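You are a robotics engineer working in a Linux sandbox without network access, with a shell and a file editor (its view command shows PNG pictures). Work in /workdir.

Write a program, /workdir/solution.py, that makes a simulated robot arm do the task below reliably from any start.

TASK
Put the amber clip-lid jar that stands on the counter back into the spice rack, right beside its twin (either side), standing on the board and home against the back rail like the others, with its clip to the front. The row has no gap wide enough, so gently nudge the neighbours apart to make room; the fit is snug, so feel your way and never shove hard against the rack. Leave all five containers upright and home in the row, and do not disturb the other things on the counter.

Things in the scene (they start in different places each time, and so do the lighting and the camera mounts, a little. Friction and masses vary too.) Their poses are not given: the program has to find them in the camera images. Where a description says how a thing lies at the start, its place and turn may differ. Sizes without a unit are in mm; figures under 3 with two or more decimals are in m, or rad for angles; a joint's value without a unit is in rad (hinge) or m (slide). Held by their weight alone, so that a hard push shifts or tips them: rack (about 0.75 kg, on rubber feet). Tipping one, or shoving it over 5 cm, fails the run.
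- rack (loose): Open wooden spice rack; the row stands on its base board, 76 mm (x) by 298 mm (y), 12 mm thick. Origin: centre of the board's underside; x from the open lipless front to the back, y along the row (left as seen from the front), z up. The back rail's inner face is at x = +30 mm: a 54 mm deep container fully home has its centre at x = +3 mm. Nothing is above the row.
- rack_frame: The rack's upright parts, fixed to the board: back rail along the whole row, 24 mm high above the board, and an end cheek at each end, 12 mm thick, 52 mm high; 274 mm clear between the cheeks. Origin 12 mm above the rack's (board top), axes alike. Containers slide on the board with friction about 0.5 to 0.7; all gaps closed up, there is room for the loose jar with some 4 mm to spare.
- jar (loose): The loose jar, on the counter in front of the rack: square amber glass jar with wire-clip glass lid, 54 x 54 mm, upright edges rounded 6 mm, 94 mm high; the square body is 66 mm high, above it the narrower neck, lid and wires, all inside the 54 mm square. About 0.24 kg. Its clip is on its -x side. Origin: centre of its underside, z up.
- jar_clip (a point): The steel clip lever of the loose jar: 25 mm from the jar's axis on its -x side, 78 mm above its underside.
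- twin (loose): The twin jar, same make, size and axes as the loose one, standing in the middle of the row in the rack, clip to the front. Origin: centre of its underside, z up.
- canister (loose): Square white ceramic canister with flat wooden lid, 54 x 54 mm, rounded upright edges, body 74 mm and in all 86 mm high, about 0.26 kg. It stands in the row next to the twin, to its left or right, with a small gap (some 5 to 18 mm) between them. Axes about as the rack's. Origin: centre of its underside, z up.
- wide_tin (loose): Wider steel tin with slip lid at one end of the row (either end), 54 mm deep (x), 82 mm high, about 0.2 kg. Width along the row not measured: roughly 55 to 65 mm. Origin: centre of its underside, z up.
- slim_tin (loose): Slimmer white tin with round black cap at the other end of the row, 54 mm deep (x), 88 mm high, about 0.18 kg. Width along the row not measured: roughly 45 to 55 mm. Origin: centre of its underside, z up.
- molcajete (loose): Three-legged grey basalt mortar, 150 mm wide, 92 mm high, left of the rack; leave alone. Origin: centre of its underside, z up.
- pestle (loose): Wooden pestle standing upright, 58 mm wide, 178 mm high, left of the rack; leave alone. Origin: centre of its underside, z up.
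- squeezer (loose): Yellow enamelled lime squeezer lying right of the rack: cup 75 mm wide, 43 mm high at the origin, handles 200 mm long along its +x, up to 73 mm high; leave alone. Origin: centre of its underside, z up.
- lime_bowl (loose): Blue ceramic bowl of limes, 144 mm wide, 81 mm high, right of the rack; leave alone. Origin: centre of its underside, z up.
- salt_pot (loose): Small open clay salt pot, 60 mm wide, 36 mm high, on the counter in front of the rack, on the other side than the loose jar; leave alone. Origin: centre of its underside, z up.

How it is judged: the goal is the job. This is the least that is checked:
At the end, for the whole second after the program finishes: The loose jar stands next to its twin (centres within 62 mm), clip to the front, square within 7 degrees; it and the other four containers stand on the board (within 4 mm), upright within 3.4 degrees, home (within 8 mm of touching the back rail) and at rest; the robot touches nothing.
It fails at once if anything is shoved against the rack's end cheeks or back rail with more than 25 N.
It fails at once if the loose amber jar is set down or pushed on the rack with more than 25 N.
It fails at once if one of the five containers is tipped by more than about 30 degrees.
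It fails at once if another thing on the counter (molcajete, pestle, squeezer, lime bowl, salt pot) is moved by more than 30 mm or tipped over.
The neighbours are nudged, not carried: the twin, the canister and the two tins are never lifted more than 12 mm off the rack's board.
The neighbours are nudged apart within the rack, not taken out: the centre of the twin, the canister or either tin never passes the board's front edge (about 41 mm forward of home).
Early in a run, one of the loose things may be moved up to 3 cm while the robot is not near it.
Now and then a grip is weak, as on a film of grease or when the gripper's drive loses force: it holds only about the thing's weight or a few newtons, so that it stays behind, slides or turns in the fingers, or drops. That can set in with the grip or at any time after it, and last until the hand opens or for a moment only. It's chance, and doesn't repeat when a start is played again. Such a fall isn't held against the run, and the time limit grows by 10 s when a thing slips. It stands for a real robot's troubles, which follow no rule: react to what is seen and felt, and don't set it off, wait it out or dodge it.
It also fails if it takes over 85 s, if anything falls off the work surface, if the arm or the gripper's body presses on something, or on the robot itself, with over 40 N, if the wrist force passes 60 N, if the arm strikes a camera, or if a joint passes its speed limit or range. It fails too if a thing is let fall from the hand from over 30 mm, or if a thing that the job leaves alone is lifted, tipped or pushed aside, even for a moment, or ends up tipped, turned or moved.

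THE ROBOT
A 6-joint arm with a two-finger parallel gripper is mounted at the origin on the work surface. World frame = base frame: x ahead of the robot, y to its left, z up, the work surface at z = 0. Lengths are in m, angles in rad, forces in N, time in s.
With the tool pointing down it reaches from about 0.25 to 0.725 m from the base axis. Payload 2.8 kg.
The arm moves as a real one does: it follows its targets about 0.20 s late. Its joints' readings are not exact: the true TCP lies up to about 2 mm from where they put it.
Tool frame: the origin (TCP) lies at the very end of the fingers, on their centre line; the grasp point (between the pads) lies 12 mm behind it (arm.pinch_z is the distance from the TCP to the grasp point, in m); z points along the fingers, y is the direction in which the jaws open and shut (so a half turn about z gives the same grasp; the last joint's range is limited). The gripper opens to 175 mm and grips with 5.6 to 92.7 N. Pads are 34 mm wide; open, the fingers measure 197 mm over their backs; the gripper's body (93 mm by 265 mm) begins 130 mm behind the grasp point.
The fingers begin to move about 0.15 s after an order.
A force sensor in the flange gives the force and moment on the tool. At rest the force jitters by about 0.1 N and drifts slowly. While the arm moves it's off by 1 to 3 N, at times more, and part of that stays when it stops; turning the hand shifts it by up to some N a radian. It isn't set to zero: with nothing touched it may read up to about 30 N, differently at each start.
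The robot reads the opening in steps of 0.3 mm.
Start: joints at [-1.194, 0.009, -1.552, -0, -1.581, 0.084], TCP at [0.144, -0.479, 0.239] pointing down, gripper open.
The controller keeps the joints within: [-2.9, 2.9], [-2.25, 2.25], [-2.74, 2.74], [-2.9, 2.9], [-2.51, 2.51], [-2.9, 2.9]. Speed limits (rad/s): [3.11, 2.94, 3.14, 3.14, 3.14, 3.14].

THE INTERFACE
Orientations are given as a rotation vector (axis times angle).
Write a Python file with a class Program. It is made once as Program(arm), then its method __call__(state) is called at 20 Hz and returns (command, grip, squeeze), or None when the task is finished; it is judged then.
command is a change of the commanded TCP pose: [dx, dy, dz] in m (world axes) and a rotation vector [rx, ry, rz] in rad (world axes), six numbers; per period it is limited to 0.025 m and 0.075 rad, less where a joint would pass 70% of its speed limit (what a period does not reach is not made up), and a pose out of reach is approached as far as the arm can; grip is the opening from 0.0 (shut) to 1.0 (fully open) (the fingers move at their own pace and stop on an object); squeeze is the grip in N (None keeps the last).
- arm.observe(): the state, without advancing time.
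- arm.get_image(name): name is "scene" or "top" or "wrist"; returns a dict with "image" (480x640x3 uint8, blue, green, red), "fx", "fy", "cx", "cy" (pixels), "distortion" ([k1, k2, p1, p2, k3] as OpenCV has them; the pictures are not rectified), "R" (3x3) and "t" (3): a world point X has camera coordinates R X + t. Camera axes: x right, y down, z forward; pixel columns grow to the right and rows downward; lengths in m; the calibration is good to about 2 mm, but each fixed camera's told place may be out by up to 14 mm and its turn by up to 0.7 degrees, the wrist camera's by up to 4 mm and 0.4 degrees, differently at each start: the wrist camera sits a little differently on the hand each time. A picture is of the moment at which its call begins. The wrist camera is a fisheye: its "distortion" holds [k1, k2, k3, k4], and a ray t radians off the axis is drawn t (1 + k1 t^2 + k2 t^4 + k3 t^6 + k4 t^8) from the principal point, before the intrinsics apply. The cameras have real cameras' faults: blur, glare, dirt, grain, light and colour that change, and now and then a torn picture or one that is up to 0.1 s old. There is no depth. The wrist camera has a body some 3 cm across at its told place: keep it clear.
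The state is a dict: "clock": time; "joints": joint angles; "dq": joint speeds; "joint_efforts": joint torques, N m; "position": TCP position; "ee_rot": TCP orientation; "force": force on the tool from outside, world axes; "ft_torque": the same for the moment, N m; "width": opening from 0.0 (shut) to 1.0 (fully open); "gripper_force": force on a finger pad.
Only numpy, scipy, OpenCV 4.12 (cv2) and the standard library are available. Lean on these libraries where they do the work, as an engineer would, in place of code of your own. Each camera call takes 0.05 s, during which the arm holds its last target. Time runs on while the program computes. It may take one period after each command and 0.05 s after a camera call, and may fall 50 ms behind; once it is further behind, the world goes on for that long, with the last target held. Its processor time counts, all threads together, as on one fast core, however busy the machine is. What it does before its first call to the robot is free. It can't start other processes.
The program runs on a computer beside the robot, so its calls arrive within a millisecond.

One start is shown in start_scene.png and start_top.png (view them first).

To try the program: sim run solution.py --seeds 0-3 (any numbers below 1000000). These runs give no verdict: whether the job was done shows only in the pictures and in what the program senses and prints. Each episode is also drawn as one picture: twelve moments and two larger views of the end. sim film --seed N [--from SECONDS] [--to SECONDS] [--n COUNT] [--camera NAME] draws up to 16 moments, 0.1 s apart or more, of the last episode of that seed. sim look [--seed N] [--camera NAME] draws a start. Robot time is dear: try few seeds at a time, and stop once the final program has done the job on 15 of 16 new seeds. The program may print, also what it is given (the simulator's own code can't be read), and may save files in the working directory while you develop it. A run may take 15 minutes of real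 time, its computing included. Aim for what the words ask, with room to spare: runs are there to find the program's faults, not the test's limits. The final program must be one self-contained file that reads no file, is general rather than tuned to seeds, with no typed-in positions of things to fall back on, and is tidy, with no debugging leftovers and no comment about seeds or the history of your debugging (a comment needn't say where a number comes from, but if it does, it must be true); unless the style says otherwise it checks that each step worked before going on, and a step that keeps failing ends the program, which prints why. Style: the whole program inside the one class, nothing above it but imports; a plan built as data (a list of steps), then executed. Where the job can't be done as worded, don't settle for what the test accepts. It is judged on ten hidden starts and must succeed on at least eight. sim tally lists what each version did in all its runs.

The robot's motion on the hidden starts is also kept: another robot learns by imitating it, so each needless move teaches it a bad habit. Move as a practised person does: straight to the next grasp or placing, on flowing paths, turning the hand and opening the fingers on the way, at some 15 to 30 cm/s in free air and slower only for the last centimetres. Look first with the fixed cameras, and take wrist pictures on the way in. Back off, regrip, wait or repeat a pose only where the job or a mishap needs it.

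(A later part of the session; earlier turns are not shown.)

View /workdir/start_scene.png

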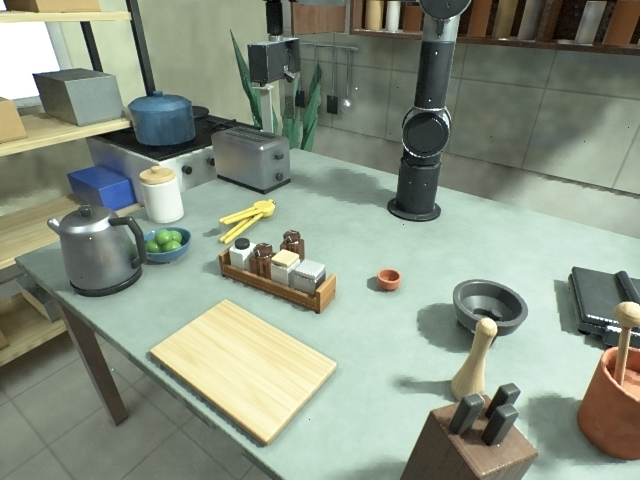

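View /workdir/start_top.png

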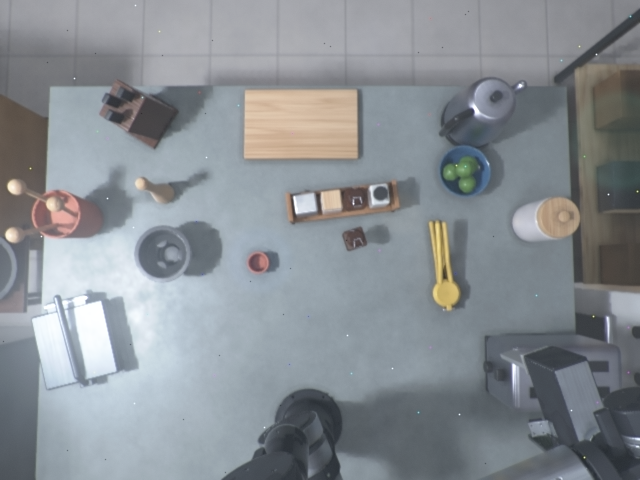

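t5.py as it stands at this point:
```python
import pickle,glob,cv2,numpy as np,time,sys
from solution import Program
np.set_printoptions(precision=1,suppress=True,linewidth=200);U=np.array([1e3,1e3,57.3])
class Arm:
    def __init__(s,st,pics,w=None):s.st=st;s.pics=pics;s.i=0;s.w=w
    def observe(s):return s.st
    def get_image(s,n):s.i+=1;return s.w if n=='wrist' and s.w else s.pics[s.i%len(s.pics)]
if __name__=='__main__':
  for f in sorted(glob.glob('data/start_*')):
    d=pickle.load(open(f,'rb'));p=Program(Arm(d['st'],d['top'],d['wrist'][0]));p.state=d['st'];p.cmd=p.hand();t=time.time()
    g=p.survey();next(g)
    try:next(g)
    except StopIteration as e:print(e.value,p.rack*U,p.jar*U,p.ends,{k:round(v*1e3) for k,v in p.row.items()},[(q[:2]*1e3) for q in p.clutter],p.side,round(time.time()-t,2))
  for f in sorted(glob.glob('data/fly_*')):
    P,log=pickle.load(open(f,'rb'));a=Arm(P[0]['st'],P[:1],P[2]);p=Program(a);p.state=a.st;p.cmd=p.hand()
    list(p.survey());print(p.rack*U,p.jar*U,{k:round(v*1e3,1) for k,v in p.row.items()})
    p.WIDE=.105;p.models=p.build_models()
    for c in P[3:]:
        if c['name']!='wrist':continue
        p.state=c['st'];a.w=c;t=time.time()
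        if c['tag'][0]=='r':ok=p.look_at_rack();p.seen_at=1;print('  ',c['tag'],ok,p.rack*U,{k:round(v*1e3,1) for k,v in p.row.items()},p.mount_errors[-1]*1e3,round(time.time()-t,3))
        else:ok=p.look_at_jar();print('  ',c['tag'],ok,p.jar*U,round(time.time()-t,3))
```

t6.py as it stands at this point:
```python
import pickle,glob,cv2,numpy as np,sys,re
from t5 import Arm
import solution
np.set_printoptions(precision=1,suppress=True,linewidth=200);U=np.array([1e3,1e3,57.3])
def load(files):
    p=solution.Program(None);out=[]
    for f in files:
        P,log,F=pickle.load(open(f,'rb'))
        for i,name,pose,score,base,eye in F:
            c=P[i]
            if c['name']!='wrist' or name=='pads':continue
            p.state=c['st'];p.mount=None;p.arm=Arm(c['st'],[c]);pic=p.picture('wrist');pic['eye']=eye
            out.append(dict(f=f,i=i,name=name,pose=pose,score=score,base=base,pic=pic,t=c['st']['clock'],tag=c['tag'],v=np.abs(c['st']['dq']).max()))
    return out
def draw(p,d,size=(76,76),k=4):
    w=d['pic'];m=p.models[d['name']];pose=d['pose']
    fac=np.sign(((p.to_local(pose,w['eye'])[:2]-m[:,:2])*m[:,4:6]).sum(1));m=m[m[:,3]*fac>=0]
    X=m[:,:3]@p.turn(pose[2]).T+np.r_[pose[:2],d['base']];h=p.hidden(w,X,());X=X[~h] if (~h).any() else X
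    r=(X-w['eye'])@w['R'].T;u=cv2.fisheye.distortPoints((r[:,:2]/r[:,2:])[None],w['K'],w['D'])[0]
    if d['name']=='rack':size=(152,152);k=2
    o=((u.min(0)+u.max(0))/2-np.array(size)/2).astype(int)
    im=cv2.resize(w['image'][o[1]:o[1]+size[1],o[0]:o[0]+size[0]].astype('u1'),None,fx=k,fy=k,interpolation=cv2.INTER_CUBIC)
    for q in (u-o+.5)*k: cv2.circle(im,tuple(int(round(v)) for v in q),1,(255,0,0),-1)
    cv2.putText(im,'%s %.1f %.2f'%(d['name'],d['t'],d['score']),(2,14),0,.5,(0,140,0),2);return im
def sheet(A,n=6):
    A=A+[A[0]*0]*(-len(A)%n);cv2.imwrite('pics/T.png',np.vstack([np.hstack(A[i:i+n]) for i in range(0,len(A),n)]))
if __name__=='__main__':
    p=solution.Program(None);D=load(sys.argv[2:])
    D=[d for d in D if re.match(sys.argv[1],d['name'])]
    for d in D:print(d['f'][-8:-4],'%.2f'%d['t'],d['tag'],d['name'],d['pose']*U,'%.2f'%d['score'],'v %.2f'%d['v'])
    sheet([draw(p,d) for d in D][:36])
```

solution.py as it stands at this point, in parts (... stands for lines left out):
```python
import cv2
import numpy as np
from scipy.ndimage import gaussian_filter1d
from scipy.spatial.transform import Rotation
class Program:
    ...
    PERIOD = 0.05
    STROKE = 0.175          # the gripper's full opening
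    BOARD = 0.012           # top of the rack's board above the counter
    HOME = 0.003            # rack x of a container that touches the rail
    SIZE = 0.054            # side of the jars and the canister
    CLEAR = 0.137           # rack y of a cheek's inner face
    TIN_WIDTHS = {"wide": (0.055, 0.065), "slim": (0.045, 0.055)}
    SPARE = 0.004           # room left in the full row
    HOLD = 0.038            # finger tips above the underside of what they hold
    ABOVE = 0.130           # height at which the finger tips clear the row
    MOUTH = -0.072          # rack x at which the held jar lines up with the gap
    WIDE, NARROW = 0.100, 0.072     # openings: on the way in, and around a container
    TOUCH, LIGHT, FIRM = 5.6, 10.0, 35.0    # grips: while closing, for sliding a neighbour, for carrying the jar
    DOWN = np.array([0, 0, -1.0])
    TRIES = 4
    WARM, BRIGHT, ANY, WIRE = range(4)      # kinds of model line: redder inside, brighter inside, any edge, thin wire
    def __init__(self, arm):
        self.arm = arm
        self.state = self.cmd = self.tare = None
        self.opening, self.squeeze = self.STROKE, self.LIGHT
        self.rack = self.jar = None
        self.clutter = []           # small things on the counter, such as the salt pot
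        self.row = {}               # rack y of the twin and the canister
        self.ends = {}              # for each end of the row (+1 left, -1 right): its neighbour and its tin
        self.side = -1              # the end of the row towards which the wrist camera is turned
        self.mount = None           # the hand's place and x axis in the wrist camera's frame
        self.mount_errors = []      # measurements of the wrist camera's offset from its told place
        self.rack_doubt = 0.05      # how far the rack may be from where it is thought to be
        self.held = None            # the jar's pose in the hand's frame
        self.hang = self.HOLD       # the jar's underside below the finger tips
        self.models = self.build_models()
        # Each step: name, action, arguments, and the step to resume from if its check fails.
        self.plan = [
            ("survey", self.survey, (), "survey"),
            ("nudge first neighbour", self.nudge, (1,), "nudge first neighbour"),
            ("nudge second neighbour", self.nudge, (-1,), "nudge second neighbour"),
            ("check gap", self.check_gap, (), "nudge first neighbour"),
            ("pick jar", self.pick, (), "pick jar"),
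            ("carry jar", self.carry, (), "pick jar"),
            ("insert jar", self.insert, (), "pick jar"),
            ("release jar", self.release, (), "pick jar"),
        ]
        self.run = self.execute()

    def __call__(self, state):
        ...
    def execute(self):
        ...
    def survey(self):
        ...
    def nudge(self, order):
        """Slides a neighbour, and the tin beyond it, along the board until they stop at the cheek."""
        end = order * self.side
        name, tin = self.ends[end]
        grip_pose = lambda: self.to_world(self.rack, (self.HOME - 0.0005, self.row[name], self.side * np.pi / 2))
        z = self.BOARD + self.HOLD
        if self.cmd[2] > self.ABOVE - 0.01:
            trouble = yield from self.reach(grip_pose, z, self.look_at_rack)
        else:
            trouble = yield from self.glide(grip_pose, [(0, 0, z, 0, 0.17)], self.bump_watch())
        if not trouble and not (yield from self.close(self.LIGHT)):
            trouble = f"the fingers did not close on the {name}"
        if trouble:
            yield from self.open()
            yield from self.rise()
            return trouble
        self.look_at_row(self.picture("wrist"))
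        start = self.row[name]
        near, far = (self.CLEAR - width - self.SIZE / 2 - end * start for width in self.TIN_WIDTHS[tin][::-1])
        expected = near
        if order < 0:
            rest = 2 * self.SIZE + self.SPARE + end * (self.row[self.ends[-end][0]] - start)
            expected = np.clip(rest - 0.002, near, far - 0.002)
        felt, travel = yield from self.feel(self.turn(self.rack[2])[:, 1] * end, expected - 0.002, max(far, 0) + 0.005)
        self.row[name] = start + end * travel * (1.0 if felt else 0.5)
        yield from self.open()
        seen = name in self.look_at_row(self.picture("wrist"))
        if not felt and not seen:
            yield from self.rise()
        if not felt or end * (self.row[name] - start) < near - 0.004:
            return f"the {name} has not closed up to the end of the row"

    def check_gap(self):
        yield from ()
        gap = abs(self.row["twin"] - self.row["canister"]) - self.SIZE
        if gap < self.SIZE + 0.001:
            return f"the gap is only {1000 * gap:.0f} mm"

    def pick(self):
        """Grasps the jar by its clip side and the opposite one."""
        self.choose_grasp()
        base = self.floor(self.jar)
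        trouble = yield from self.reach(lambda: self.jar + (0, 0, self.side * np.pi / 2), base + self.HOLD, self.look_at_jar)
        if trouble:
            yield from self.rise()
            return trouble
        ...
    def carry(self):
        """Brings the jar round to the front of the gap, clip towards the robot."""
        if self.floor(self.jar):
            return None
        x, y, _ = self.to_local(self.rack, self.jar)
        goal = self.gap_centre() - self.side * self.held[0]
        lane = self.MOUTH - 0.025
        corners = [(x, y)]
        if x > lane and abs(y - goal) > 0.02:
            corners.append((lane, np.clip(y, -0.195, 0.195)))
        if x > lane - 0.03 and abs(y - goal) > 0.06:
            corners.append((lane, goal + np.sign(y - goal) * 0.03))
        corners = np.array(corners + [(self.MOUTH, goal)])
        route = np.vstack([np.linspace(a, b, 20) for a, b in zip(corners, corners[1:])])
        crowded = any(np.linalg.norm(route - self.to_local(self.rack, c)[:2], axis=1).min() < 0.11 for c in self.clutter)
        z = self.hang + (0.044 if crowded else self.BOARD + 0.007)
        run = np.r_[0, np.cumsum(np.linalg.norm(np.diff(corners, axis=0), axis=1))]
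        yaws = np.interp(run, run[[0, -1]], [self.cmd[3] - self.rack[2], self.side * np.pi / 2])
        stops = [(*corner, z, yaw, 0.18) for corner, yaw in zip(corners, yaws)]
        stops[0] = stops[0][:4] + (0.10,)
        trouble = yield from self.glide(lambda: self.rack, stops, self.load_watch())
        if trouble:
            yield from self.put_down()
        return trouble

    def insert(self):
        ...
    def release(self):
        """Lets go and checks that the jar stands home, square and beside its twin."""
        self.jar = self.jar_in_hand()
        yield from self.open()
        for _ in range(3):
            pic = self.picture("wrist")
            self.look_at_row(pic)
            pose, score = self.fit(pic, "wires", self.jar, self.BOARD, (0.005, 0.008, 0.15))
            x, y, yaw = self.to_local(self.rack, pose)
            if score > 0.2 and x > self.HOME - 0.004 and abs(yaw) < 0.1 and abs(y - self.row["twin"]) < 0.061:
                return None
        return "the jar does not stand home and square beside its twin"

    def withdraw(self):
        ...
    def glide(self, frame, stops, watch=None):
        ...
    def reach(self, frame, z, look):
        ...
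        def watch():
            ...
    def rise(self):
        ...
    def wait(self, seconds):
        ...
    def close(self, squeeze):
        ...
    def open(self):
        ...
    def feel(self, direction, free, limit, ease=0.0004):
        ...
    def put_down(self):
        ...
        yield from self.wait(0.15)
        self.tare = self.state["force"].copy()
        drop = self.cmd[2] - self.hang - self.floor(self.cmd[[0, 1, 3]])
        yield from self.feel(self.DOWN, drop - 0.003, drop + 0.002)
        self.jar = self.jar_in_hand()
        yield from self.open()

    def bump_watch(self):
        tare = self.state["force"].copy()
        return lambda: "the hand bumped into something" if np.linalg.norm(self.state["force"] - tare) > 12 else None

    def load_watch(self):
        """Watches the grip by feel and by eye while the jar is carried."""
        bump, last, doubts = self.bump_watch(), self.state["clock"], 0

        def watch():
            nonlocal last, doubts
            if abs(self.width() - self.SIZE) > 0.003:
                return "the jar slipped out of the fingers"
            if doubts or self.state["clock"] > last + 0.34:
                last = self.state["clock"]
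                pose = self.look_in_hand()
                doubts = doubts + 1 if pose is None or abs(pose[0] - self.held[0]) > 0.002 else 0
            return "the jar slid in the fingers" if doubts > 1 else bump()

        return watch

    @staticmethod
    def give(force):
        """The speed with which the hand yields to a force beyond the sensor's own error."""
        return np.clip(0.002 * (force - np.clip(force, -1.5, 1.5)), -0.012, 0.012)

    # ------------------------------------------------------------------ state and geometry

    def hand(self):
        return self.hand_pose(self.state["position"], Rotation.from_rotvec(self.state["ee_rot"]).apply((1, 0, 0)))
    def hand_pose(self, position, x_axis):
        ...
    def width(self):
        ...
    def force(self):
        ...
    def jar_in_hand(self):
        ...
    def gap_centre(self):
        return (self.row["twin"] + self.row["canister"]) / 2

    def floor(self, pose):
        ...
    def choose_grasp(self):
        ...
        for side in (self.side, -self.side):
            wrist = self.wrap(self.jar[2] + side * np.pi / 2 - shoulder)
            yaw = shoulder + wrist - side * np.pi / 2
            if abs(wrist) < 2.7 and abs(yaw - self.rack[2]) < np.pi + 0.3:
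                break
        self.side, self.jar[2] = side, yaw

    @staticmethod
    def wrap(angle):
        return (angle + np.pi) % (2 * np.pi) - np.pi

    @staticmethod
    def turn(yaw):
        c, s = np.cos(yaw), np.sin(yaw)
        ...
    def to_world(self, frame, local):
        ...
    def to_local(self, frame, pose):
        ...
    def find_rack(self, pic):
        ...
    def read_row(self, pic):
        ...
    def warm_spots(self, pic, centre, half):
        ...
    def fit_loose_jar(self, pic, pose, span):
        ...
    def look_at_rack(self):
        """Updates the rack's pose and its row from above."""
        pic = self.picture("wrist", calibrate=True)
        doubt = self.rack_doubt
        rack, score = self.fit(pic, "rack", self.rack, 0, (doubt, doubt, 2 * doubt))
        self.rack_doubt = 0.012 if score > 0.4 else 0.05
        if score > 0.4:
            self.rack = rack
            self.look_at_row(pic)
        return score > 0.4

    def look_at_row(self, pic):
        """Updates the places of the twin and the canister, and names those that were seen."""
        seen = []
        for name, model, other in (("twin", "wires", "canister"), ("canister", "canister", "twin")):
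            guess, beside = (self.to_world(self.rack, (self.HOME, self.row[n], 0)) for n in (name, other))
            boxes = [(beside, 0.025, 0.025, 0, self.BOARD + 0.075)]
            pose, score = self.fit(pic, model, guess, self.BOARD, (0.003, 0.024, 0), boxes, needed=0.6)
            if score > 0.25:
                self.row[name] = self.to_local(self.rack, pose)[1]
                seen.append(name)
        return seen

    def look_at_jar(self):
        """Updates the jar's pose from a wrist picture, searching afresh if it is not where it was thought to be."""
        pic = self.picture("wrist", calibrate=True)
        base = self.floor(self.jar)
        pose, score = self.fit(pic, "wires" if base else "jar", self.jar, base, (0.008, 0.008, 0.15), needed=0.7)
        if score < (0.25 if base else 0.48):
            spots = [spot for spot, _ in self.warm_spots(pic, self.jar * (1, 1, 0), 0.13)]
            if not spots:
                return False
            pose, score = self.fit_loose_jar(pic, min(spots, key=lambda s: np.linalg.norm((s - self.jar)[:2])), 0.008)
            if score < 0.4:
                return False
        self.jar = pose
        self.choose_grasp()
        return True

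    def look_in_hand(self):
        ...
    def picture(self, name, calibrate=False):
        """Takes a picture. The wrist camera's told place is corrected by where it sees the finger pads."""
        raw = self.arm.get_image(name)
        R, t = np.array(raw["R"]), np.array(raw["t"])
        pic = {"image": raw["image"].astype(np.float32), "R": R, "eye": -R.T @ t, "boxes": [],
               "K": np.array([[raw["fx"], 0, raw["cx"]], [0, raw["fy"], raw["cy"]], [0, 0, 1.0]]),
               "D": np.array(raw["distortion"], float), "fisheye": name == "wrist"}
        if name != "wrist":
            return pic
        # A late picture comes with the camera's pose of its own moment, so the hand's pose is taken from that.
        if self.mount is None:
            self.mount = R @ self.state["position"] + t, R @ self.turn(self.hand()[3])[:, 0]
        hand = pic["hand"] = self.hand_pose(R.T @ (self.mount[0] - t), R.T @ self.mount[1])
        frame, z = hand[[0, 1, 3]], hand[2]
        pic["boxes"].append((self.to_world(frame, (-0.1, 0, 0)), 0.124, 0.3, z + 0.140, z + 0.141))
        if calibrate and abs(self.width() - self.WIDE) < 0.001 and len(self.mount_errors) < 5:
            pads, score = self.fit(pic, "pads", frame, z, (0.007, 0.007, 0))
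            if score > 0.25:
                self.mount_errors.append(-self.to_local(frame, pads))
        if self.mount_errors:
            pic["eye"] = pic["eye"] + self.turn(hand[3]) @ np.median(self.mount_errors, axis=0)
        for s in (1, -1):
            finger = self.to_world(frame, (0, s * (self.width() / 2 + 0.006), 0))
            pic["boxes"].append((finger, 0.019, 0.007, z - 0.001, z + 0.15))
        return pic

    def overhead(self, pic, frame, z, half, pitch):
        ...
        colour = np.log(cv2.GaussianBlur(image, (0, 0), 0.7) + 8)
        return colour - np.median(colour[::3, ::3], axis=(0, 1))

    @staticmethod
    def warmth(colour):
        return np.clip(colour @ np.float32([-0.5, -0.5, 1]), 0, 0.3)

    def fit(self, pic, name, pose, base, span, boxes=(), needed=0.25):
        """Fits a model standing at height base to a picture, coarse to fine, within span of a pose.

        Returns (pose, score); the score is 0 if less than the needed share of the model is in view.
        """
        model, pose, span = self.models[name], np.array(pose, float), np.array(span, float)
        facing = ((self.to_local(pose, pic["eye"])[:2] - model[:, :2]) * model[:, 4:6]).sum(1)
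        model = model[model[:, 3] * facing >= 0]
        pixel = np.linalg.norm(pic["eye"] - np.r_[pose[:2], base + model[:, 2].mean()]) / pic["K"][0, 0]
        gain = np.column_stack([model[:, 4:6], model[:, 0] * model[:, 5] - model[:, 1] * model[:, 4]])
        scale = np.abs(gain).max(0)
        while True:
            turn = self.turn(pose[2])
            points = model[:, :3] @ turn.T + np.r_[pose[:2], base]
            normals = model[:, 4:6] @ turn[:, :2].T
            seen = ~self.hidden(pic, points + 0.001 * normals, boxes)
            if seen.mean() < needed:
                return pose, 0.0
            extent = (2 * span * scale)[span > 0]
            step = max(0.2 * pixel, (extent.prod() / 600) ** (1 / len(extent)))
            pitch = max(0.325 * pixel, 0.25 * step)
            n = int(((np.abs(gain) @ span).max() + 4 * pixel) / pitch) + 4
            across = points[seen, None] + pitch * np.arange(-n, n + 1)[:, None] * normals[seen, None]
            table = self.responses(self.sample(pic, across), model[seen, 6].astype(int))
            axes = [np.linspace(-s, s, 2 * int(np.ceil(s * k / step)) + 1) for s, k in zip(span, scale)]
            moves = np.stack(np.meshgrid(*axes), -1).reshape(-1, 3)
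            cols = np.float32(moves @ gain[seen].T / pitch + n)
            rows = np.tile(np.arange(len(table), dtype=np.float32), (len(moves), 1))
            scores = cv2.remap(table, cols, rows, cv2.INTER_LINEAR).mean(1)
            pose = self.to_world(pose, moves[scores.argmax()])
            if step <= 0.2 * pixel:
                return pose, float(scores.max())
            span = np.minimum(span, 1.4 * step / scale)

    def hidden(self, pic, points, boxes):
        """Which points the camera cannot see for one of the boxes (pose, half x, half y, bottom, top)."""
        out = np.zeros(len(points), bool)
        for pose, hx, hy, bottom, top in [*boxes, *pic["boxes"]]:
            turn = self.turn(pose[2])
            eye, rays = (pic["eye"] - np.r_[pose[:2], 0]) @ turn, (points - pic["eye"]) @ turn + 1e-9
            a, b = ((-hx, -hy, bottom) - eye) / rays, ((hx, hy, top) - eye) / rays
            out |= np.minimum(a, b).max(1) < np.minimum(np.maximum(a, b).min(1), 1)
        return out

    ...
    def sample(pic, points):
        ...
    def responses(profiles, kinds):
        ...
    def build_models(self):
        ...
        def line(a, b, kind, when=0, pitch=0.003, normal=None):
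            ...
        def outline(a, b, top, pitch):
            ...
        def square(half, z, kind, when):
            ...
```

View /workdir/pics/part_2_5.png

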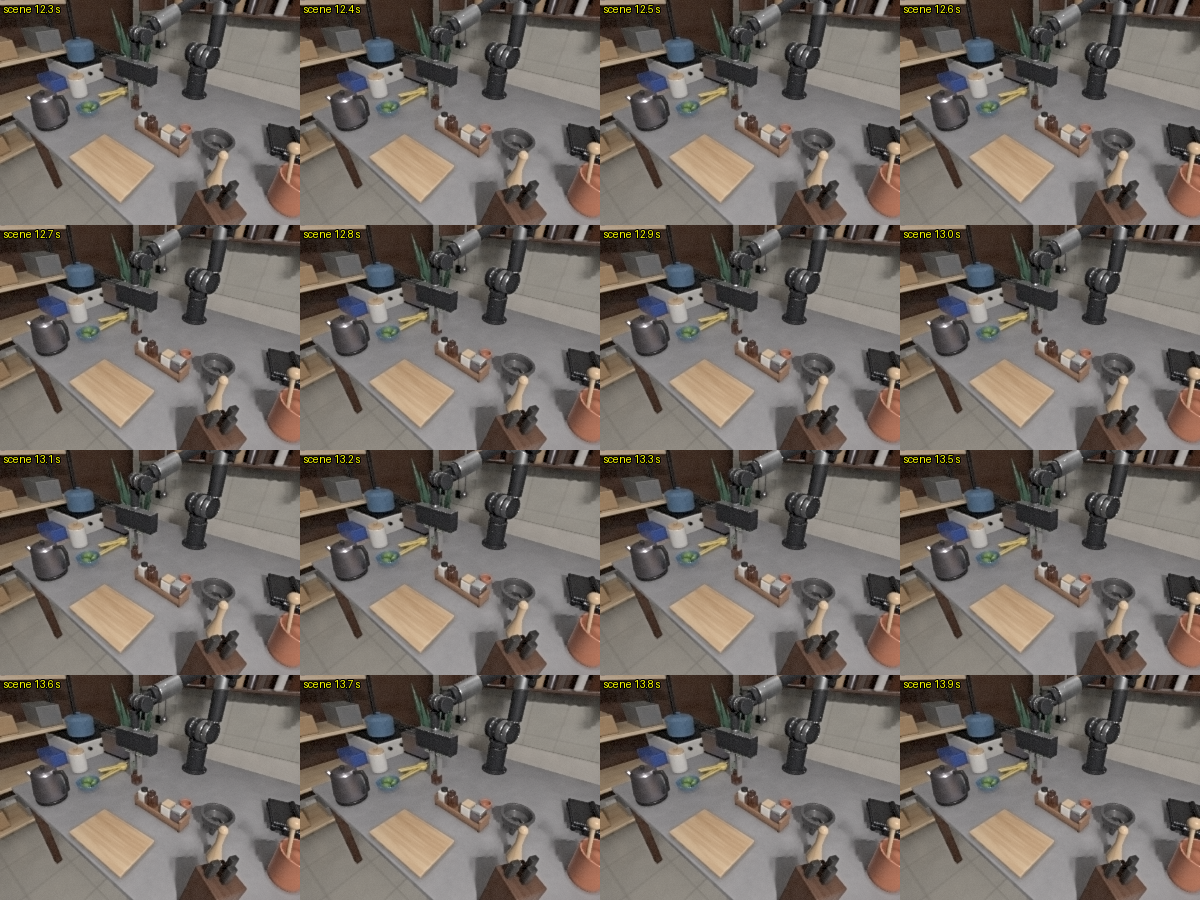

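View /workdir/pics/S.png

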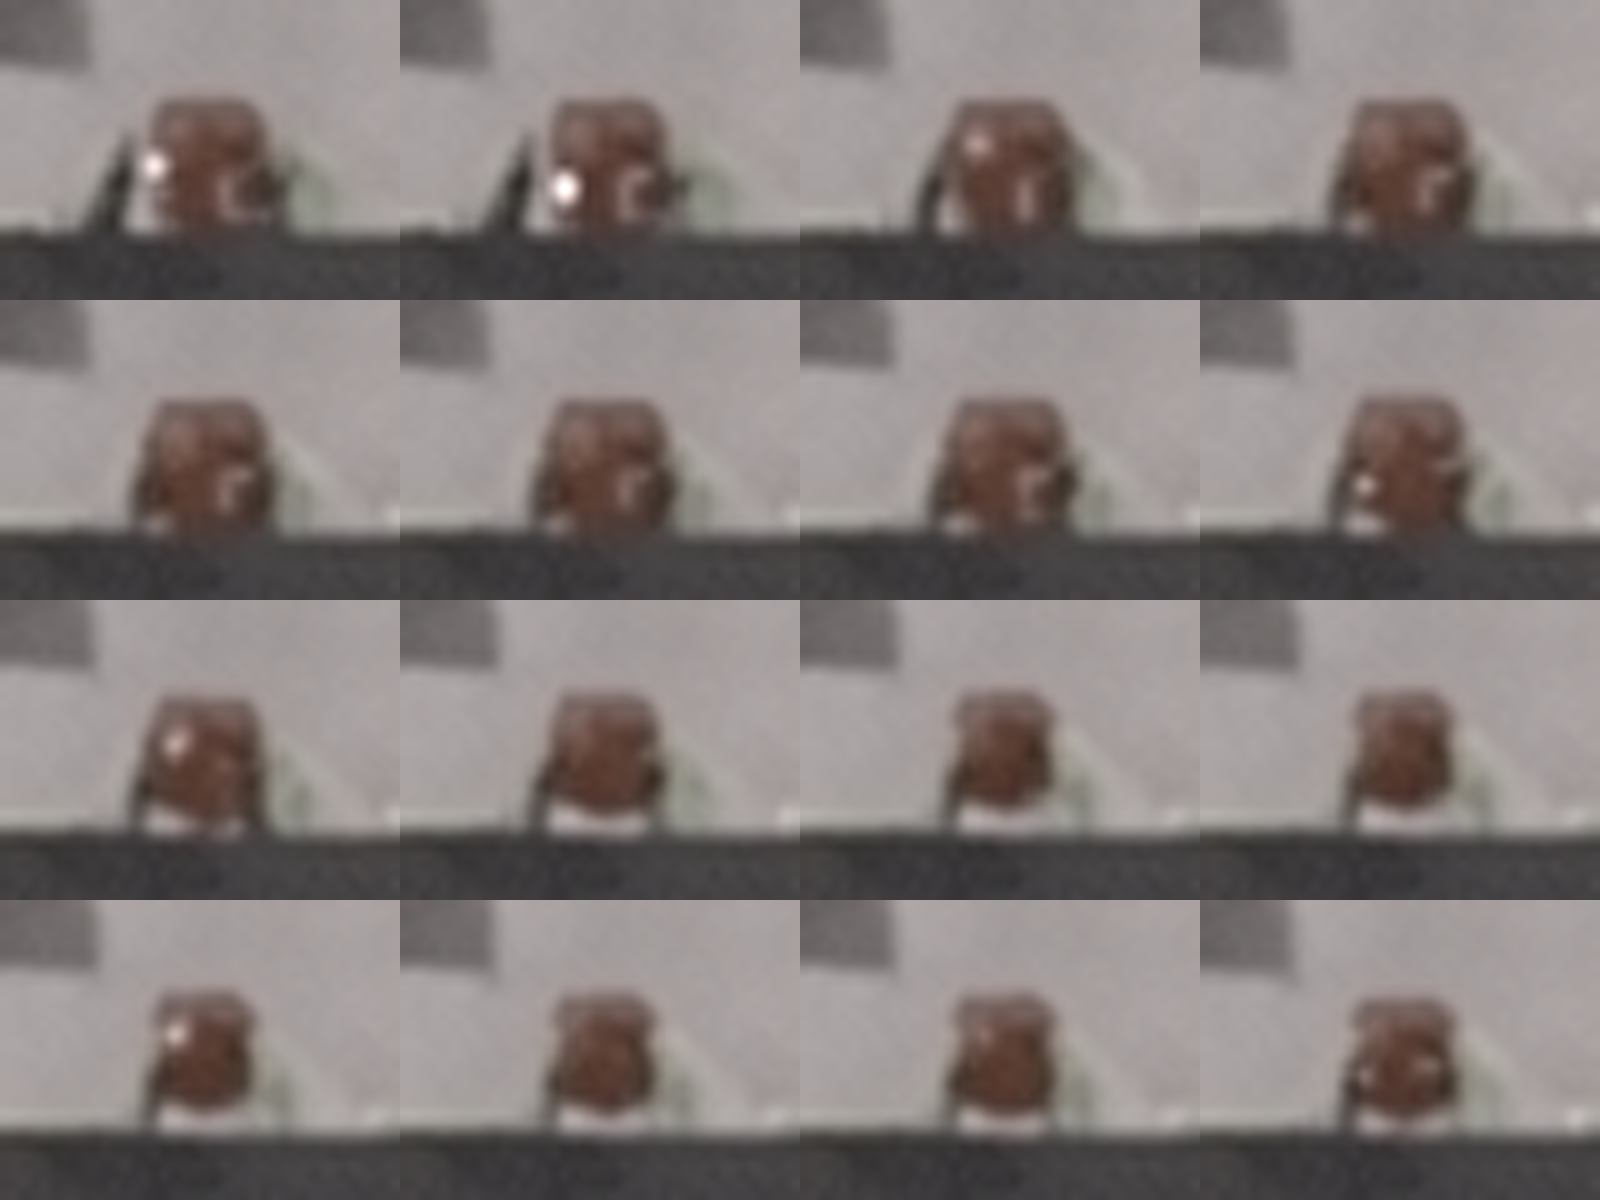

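```bash
cd /workdir; cat > t7.py <<'E'
import pickle,glob,numpy as np
from t5 import Arm
import solution
np.set_printoptions(precision=1,suppress=True,linewidth=200)
for f in sorted(glob.glob('old/run_2182*')+glob.glob('old/run_21798*')+glob.glob('data/run_*')):
    P,log,F=pickle.load(open(f,'rb'));p=solution.Program(None)
    def pic(c):
        p.state=c['st'];p.arm=Arm(c['st'],[c]);return p.picture('wrist')
    pic([c for c in P if c['tag']=='end'][0]);p.mount=None
    c=[c for c in P if c['tag']=='end'][0];pic(c)
    E=[]
    for c in P:
        if c['name']=='wrist' and abs(c['st']['width']*175-100)<1:
            w=pic(c);w['boxes']=w['boxes'][:1];fr=w['hand'][[0,1,3]];dz=np.arange(-.009,.0091,.0015)
            r=[p.fit(w,'pads',fr,w['hand'][2]-d,(.007,.007,0)) for d in dz];k=np.argmax([x[1] for x in r])
            E.append(np.r_[-p.to_local(fr,r[k][0])[:2],dz[k],r[k][1]/10]*1e3)
    E=np.array(E);m=np.median(E,0)[:3]/1e3;print(f,m*1e3,'sd',E.std(0)[:3],E[:,2])
    for i,name,pose,score,base,eye in F:
        c=P[i]
        if name=='wires' and c['tag'][:5] in('nudge',) and score>.3:
            o=[]
            for mz,dh in ((0,0),(1,0),(1,.004)):
                w=pic(c);w['eye']=w['eye']+p.turn(w['hand'][3])@(m*[1,1,mz]+[(1-mz)*-m[2]*.28,0,0])
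                q,s=p.fit(w,'wires',pose,.0123+dh,(.004,.006,0));o+=[q[1]*1e3,s*100]
            print('    %.1f'%c['st']['clock'],'off %4.0f'%(p.to_local(w['hand'][[0,1,3]],q)[0]*1e3-68),'z %3.0f'%(w['hand'][2]*1e3),np.array(o))
E
python3 t7.py
```

```text
data/run_218673412.pkl [-0.6  0.5  3. ] sd [0. 0. 0.] [3. 3. 3. 3. 3. 3.]
data/run_218684594.pkl [ 0.   1.4 -1.5] sd [0.9 0.4 1.6] [-0.   1.5  1.5 -3.  -1.5 -1.5 -1.5 -3.  -3.  -0.  -0. ]
    2.9 off  -91 z 168 [-133.6   54.8 -133.6   56.3 -134.8   55.2]
    3.1 off  -74 z 146 [-133.6   53.4 -133.6   53.1 -134.4   54.1]
    4.1 off  -68 z  51 [-132.6   40.9 -133.    44.4 -134.7   44.2]
    5.6 off  -68 z  53 [-148.2   46.7 -148.2   49.3 -149.5   53.7]
    6.8 off   17 z  50 [-151.2   50.2 -150.4   51.2 -150.5   52.9]
    8.6 off   45 z  50 [-152.6   46.3 -151.8   49.  -151.    50.9]
data/run_218687023.pkl [ 0.6 -0.5 -0. ] sd [0.4 0.3 1.1] [-0.   3.   1.5 -0.  -0.  -0.  -0. ]
    8.2 off  -68 z  50 [147.2  53.5 147.2  53.5 145.9  53.4]
    9.8 off  -68 z  50 [164.4  54.5 164.4  54.5 162.7  56.9]
old/run_217980395.pkl [ 1.9 -2.6 -0. ] sd [0.2 0.2 0.7] [-0.  -0.  -0.   1.5 -0.   1.5  1.5]
    3.8 off -139 z 174 [198.6  48.6 198.6  48.6 197.   51.7]
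    10.5 off  -69 z  55 [216.4  36.2 216.4  36.2 214.9  35. ]
old/run_218248731.pkl [ 3.2  1.2 -3. ] sd [0.4 0.4 1.7] [-0.  -0.  -0.  -3.  -4.5 -3.  -3. ]
    2.6 off -131 z 187 [-111.8   12.9 -112.2   10.9 -113.5   11.8]
    2.9 off  -85 z 174 [-113.    47.9 -112.8   49.6 -114.2   47.7]
    3.1 off  -66 z 157 [-112.6   52.3 -112.6   53.1 -113.5   50.9]
    3.4 off  -64 z 116 [-112.6   47.2 -112.7   48.9 -113.5   48.8]
    6.0 off  -64 z  53 [-144.8   43.9 -145.2   46.2 -146.8   47.8]
    7.4 off   34 z  50 [-149.5   41.7 -148.4   47.1 -147.7   51.9]
    9.0 off   53 z  51 [-149.4   40.6 -148.    45.8 -147.2   48.3]
old/run_218258159.pkl [ 0.6  0.1 -0. ] sd [0.1 0.2 0.6] [-0.  -0.  -0.  -0.  -1.5 -0. ]
    2.8 off    6 z 186 [-121.8   46.9 -121.8   46.9 -121.4   47.8]
    3.0 off  -40 z 176 [-121.8   57.1 -121.8   57.1 -121.    56.5]
    3.2 off  -64 z 154 [-122.2   62.1 -122.2   62.1 -121.    59.4]
    3.5 off  -66 z 121 [-122.2   60.7 -122.2   60.7 -121.    63.7]
    4.3 off  -68 z  51 [-124.2   56.6 -124.2   56.6 -122.6   56.2]
    6.0 off  -69 z  53 [-106.4   50.6 -106.4   50.6 -105.2   53.1]
    7.2 off   16 z  51 [-104.1   48.9 -104.1   48.9 -104.3   52.3]
    8.8 off   44 z  51 [-101.9   48.  -101.9   48.  -103.2   52.4]
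old/run_218271148.pkl [3.5 1.2 1.5] sd [0.3 0.3 1.1] [3.  1.5 3.  1.5 4.5 1.5 1.5]
    2.5 off -119 z 186 [-138.8   50.1 -138.8   50.  -140.4   49.2]
    2.8 off  -85 z 175 [-139.5   55.1 -139.5   54.7 -140.3   57.1]
    3.0 off  -68 z 153 [-139.5   37.1 -139.5   36.9 -140.3   37.2]
    3.2 off  -68 z 118 [-139.2   50.3 -139.2   50.2 -140.5   51.1]
    4.0 off  -67 z  51 [-140.6   42.8 -140.6   40.1 -141.9   45.2]
    5.8 off  -67 z  52 [-158.1   31.7 -157.7   29.9 -159.3   33.1]
    7.0 off   26 z  51 [-160.    50.8 -160.4   46.7 -160.    51.6]
    9.4 off   54 z  51 [-159.6   40.5 -160.3   38.1 -159.5   42.1]
```

```bash
cd /workdir; cat > ed.py <<'E'
s=open('solution.py').read()
def rep(a,b):
    global s
    assert s.count(a)==1,(s.count(a),a)
    s=s.replace(a,b)
def block(a,b,new):
    global s
    i=s.index(a);j=s.index(b,i);s=s[:i]+new+s[j:]
def save():open('solution.py','w').write(s)
E
python3 - <<'E'
from ed import *
block("        self.look_at_row(self.picture(\"wrist\"))\n        start","    def check_gap",'''        self.look_at_row(self.picture("wrist"))
        start = end * self.row[name]
        if order > 0:
            near, far = (self.CLEAR - width - self.SIZE / 2 - start for width in self.TIN_WIDTHS[tin][::-1])
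        else:
            rest = 2 * self.SIZE + self.SPARE + end * self.row[self.ends[-end][0]] - start
            near, far = rest - 0.003, rest + 0.002
        felt, travel = yield from self.feel(self.turn(self.rack[2])[:, 1] * end, near - 0.002, max(far, 0) + 0.003, sliding=True)
        self.row[name] = end * (start + travel)
        yield from self.open()
        followed = name in self.look_at_row(self.picture("wrist"))
        moved = end * self.row[name] - start
        if not felt and not followed:
            self.row[name] = end * (start + travel / 2)
            self.rack_doubt = 0.03
            yield from self.rise()
            return f"the {name} stayed behind"
        if moved < (near - 0.003 if felt else travel - 0.002) and (order > 0 or not felt):
            return f"the {name} has not closed up to the end of the row"

''')
rep("self.rack_doubt = 0.05 ","self.rack_doubt = 0.055")
rep("0.012 if score > 0.4 else 0.05","0.012 if score > 0.4 else 0.055")
rep("            self.look_at_row(pic)\n        return score","            self.look_at_row(pic, search=True)\n        return score")
block("    def look_at_row","    def look_at_jar",'''    def look_at_row(self, pic, search=False):
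        """Updates the places of the twin and the canister, and names those that were seen.

        The canister's edges are easily mistaken for each other, so it is only searched for widely when all are in view.
        """
        seen = []
        canister = (0.024, 0.95) if search else (0.006, 0.6)
        for name, model, span, needed in (("twin", "wires", 0.024, 0.7), ("canister", "canister", *canister)):
            guess = self.to_world(self.rack, (self.HOME, self.row[name], 0))
            pose, score = self.fit(pic, model, guess, self.BOARD, (0.003, span, 0), needed)
            if score > 0.25:
                self.row[name] = self.to_local(self.rack, pose)[1]
                seen.append(name)
        return seen

''')
rep("span, boxes=(), needed=0.25","span, needed=0.25")
rep("0.001 * normals, boxes)","0.001 * normals)")
rep("def hidden(self, pic, points, boxes):","@staticmethod\n    def hidden(pic, points):".replace("@staticmethod\n    def hidden(pic, points):","def hidden(self, pic, points):"))
rep('''for one of the boxes (pose, half x, half y, bottom, top).''','''for one of the gripper's boxes (pose, half x, half y, bottom, top).''')
rep('''in [*boxes, *pic["boxes"]]''','''in pic["boxes"]''')
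rep("""            pads, score = self.fit(pic, "pads", frame, z, (0.007, 0.007, 0))
            if score > 0.25:
                self.mount_errors.append(-self.to_local(frame, pads))
""","""            rough, _ = self.fit(pic, "pads", frame, z, (0.007, 0.007, 0))
            fits = [(*self.fit(pic, "pads", rough, z - dz, (0.002, 0.001, 0)), dz) for dz in np.linspace(-0.0045, 0.0045, 7)]
            pads, score, dz = max(fits, key=lambda f: f[1])
            if score > 0.25:
                self.mount_errors.append((*-self.to_local(frame, pads)[:2], dz))
""")
block("    def feel","    def bump_watch",'''    def feel(self, direction, free, limit, ease=0.0004, creep=0.010, sliding=False):
        """Moves briskly for the free distance, creeps on until the resistance jumps, and eases off. Returns (felt, travel)."""
        start, aside, pushes = self.cmd.copy(), np.zeros(3), []
        felt, speed, sent, travel = False, 0.0, 0.0, 0.0
        while travel < limit and sent < limit + 0.01:
            force = self.force()
            push = -force @ direction
            across = force + push * direction
            pushes.append(push)
            # Friction to be expected: the tin's, and that of the held container on the board and along the rail.
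            load = max(0, 2.5 + across[2]) + np.linalg.norm(across[:2]) if sliding else np.linalg.norm(across) + 2.5
            excess = push - 3.4 - 0.7 * load
            if travel > free - 0.002:
                jump = push - np.median(pushes[-8:])
                felt = excess > 0 or jump > 2.3 and (excess > -1.5 or not sliding)
            else:
                felt = excess > 1.5
            if felt:
                break
            speed = min(speed + 0.02, np.clip(5 * (free - sent), creep, 0.07))
            sent += speed * self.PERIOD
            aside = np.clip(aside + self.give(across) * self.PERIOD, (-0.003, -0.003, -0.0005), (0.003, 0.003, 0.0008))
            yield start + np.r_[direction * sent + aside, 0]
            travel = (self.hand() - start)[:3] @ direction
        yield start + np.r_[direction * (travel - ease) + aside, 0]
        return felt, travel

    def put_down(self):
        """After a mishap, stands the jar on the board or clear of it on the counter, and lets go."""
        yield self.hand()
        x, y, yaw = self.to_local(self.rack, self.cmd[[0, 1, 3]])
        if self.MOUTH + 0.003 < x < -0.015 and abs(y) < self.CLEAR:
            yield from self.glide(lambda: self.rack, [(self.MOUTH - 0.003, y, self.cmd[2], yaw, 0.06)])
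        yield from self.wait(0.25)
        if self.width() > self.SIZE / 2:
            # The jar may hang lower than it did, so the whole way down is felt for.
            self.tare = self.state["force"].copy()
            drop = self.cmd[2] - self.hang - self.floor(self.cmd[[0, 1, 3]])
            yield from self.feel(self.DOWN, 0, drop + 0.001, ease=0.001, creep=0.018)
        self.jar = self.jar_in_hand()
        yield from self.open()

''')
block("    def load_watch","    @staticmethod\n    def give",'''    def load_watch(self):
        """Watches the grip by feel and by eye while the jar is carried, most closely as it leaves the counter."""
        bump, began, doubts = self.bump_watch(), self.state["clock"], 0
        last = began + 0.15

        def watch():
            nonlocal last, doubts
            now = self.state["clock"]
            if abs(self.width() - self.SIZE) > 0.002 or now > began + 0.3 and self.state["gripper_force"] < self.FIRM / 3:
                return "the grip gave way"
            if doubts or now > last + (0.09 if now < began + 0.7 else 0.24):
                last = now
                pose = self.look_in_hand()
                shift = 0.002 if pose is None else abs(pose[0] - self.held[0])
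                doubts = doubts + (2 if shift > 0.0025 else 1) if shift > 0.0015 else 0
            return "the jar slid in the fingers" if doubts > 1 else bump()

        return watch

''')
rep("stops[0] = stops[0][:4] + (0.10,)","stops[0] = stops[0][:4] + (0.11 if crowded else 0.07,)")
rep('''        return (self.row["twin"] + self.row["canister"]) / 2
''','''        """Half the gap from the twin, whose wires place it more surely than its edges do the canister."""
        apart = self.row["canister"] - self.row["twin"]
        full = 2 * self.SIZE + self.SPARE
        return self.row["twin"] + np.sign(apart) * np.clip(abs(apart), full - 0.002, full + 0.001) / 2
''')
save()
E
sed -i 's/p.hidden(w,X,())/p.hidden(w,X)/' t6.py
cat > t8.py <<'E'
import pickle,glob,numpy as np,sys
from t5 import Arm
import solution,t6
np.set_printoptions(precision=1,suppress=True,linewidth=200)
D=[]
for f in sorted(glob.glob('old/run_2182*')+glob.glob('old/run_21798*')+glob.glob('data/run_*')):
    P,log,F=pickle.load(open(f,'rb'));p=solution.Program(None)
    def pic(c,**k):
        p.state=c['st'];p.arm=Arm(c['st'],[c]);return p.picture('wrist',**k)
    pic([c for c in P if c['tag']=='end'][0])
    for c in P:
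        if c['name']=='wrist':pic(c,calibrate=True)
    for i,name,pose,score,base,eye in F:
        c=P[i]
        if c['name']=='wrist' and score>.3 and name in('wires','jar','canister') and not('73412' in f and c['st']['clock']>3.5):
            D.append(dict(name=name,pose=pose,base=.012 if abs(base-.016)<1e-6 else base,pic=pic(c),t=c['st']['clock'],score=score))
def line(a, b, kind, when=0, pitch=0.003,n=None):
    a, b = np.array(a), np.array(b);normal=np.array([b[1] - a[1], a[0] - b[0]]) / np.linalg.norm((b - a)[:2])
    return np.column_stack([np.linspace(a, b, 2 * n + 1)[1::2], np.tile([when, *normal, kind], (n, 1))])
def square(half, z, kind, when):
    return [line(t @ (half, 0.006 - half, z), t @ (half, half - 0.006, z), kind, when,n=13) for t in [p.turn(k * np.pi / 2) for k in range(4)]]
G=dict(ux=-.004,uy=.0075,uz=.0935,lx=-.02,ly=.0113,lz=.09,vx=.0175,vz=.088,wx=.025,wy=.008,wz=.088,jh=.0265,shz=.055,fh=.0265,ah=.0245,bh=.0245,ch=.0245,cz=.076,dh=.0265)
def build():
    g=G;w=[line((g['ux'],-g['uy'],g['uz']),(g['ux'],g['uy'],g['uz']),3,n=10)]
    for s in(1,-1):w+=[line((g['ux'],s*g['uy'],g['uz']),(g['lx'],s*g['ly'],g['lz']),3,n=11),line((g['vx'],0,g['vz']),(g['wx'],s*g['wy'],g['wz']),3,n=5)]
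    b=square(g['jh'],g['shz'],0,-1)+square(g['fh'],0,0,1)
    c=square(g['ah'],.086,2,-1)+square(g['bh'],.086,1,1)+square(g['ch'],g['cz'],0,1)+square(g['dh'],0,1,1)
    p.models.update(wires=np.vstack(w),jar=np.vstack(w+b),canister=np.vstack(c))
mode=sys.argv[1];S=[d for d in D if (d['name']=='canister')==(mode=='c')];
if mode!='c':S=[d for d in S if d['name']=='jar']+[d for d in S if d['name']=='wires'][::3]
print(len(S));build()
for d in S:d['pose'],d['score']=p.fit(d['pic'],d['name'],d['pose'],d['base'],(.003,.005,0.0 if mode=='c' else .04))
def f():
    build();return np.mean([p.fit(d['pic'],d['name'],d['pose'],d['base'],(.0015,.0015,0))[1] for d in S])
keys='ah bh ch cz dh'.split() if mode=='c' else 'ux uy ly lz vx vz wy wz jh shz fh'.split()
best=f();print(best)
for st in(.001,.0005,.00025):
  for _ in range(2):
    for k in keys:
        m=st*(3 if k[-1]=='z' else 1)
        for d in(m,-m):
            G[k]+=d;s=f()
            if s>best:best=s;break
            G[k]-=d
print(best,{k:round(G[k],4) for k in keys})
if mode=='c':
    build()
    for d in S:d['pose'],d['score']=p.fit(d['pic'],d['name'],d['pose'],d['base'],(.003,.006,0))
    t6.sheet([t6.draw(p,d) for d in S][:36])
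E
export OMP_NUM_THREADS=1; python3 t8.py c > p.txt & python3 t8.py j; wait; cat p.txt
```

View /workdir/pics/T.png

```text
80
0.4870078533887863
0.5060336846858263 {'ux': -0.0043, 'uy': 0.008, 'ly': 0.0113, 'lz': 0.09, 'vx': 0.018, 'vz': 0.0917, 'wy': 0.0088, 'wz': 0.085, 'jh': 0.0262, 'shz': 0.061, 'fh': 0.026}
35
0.5056324422359466
0.517347559758595 {'ah': 0.0245, 'bh': 0.0235, 'ch': 0.0235, 'cz': 0.0707, 'dh': 0.0262}
```

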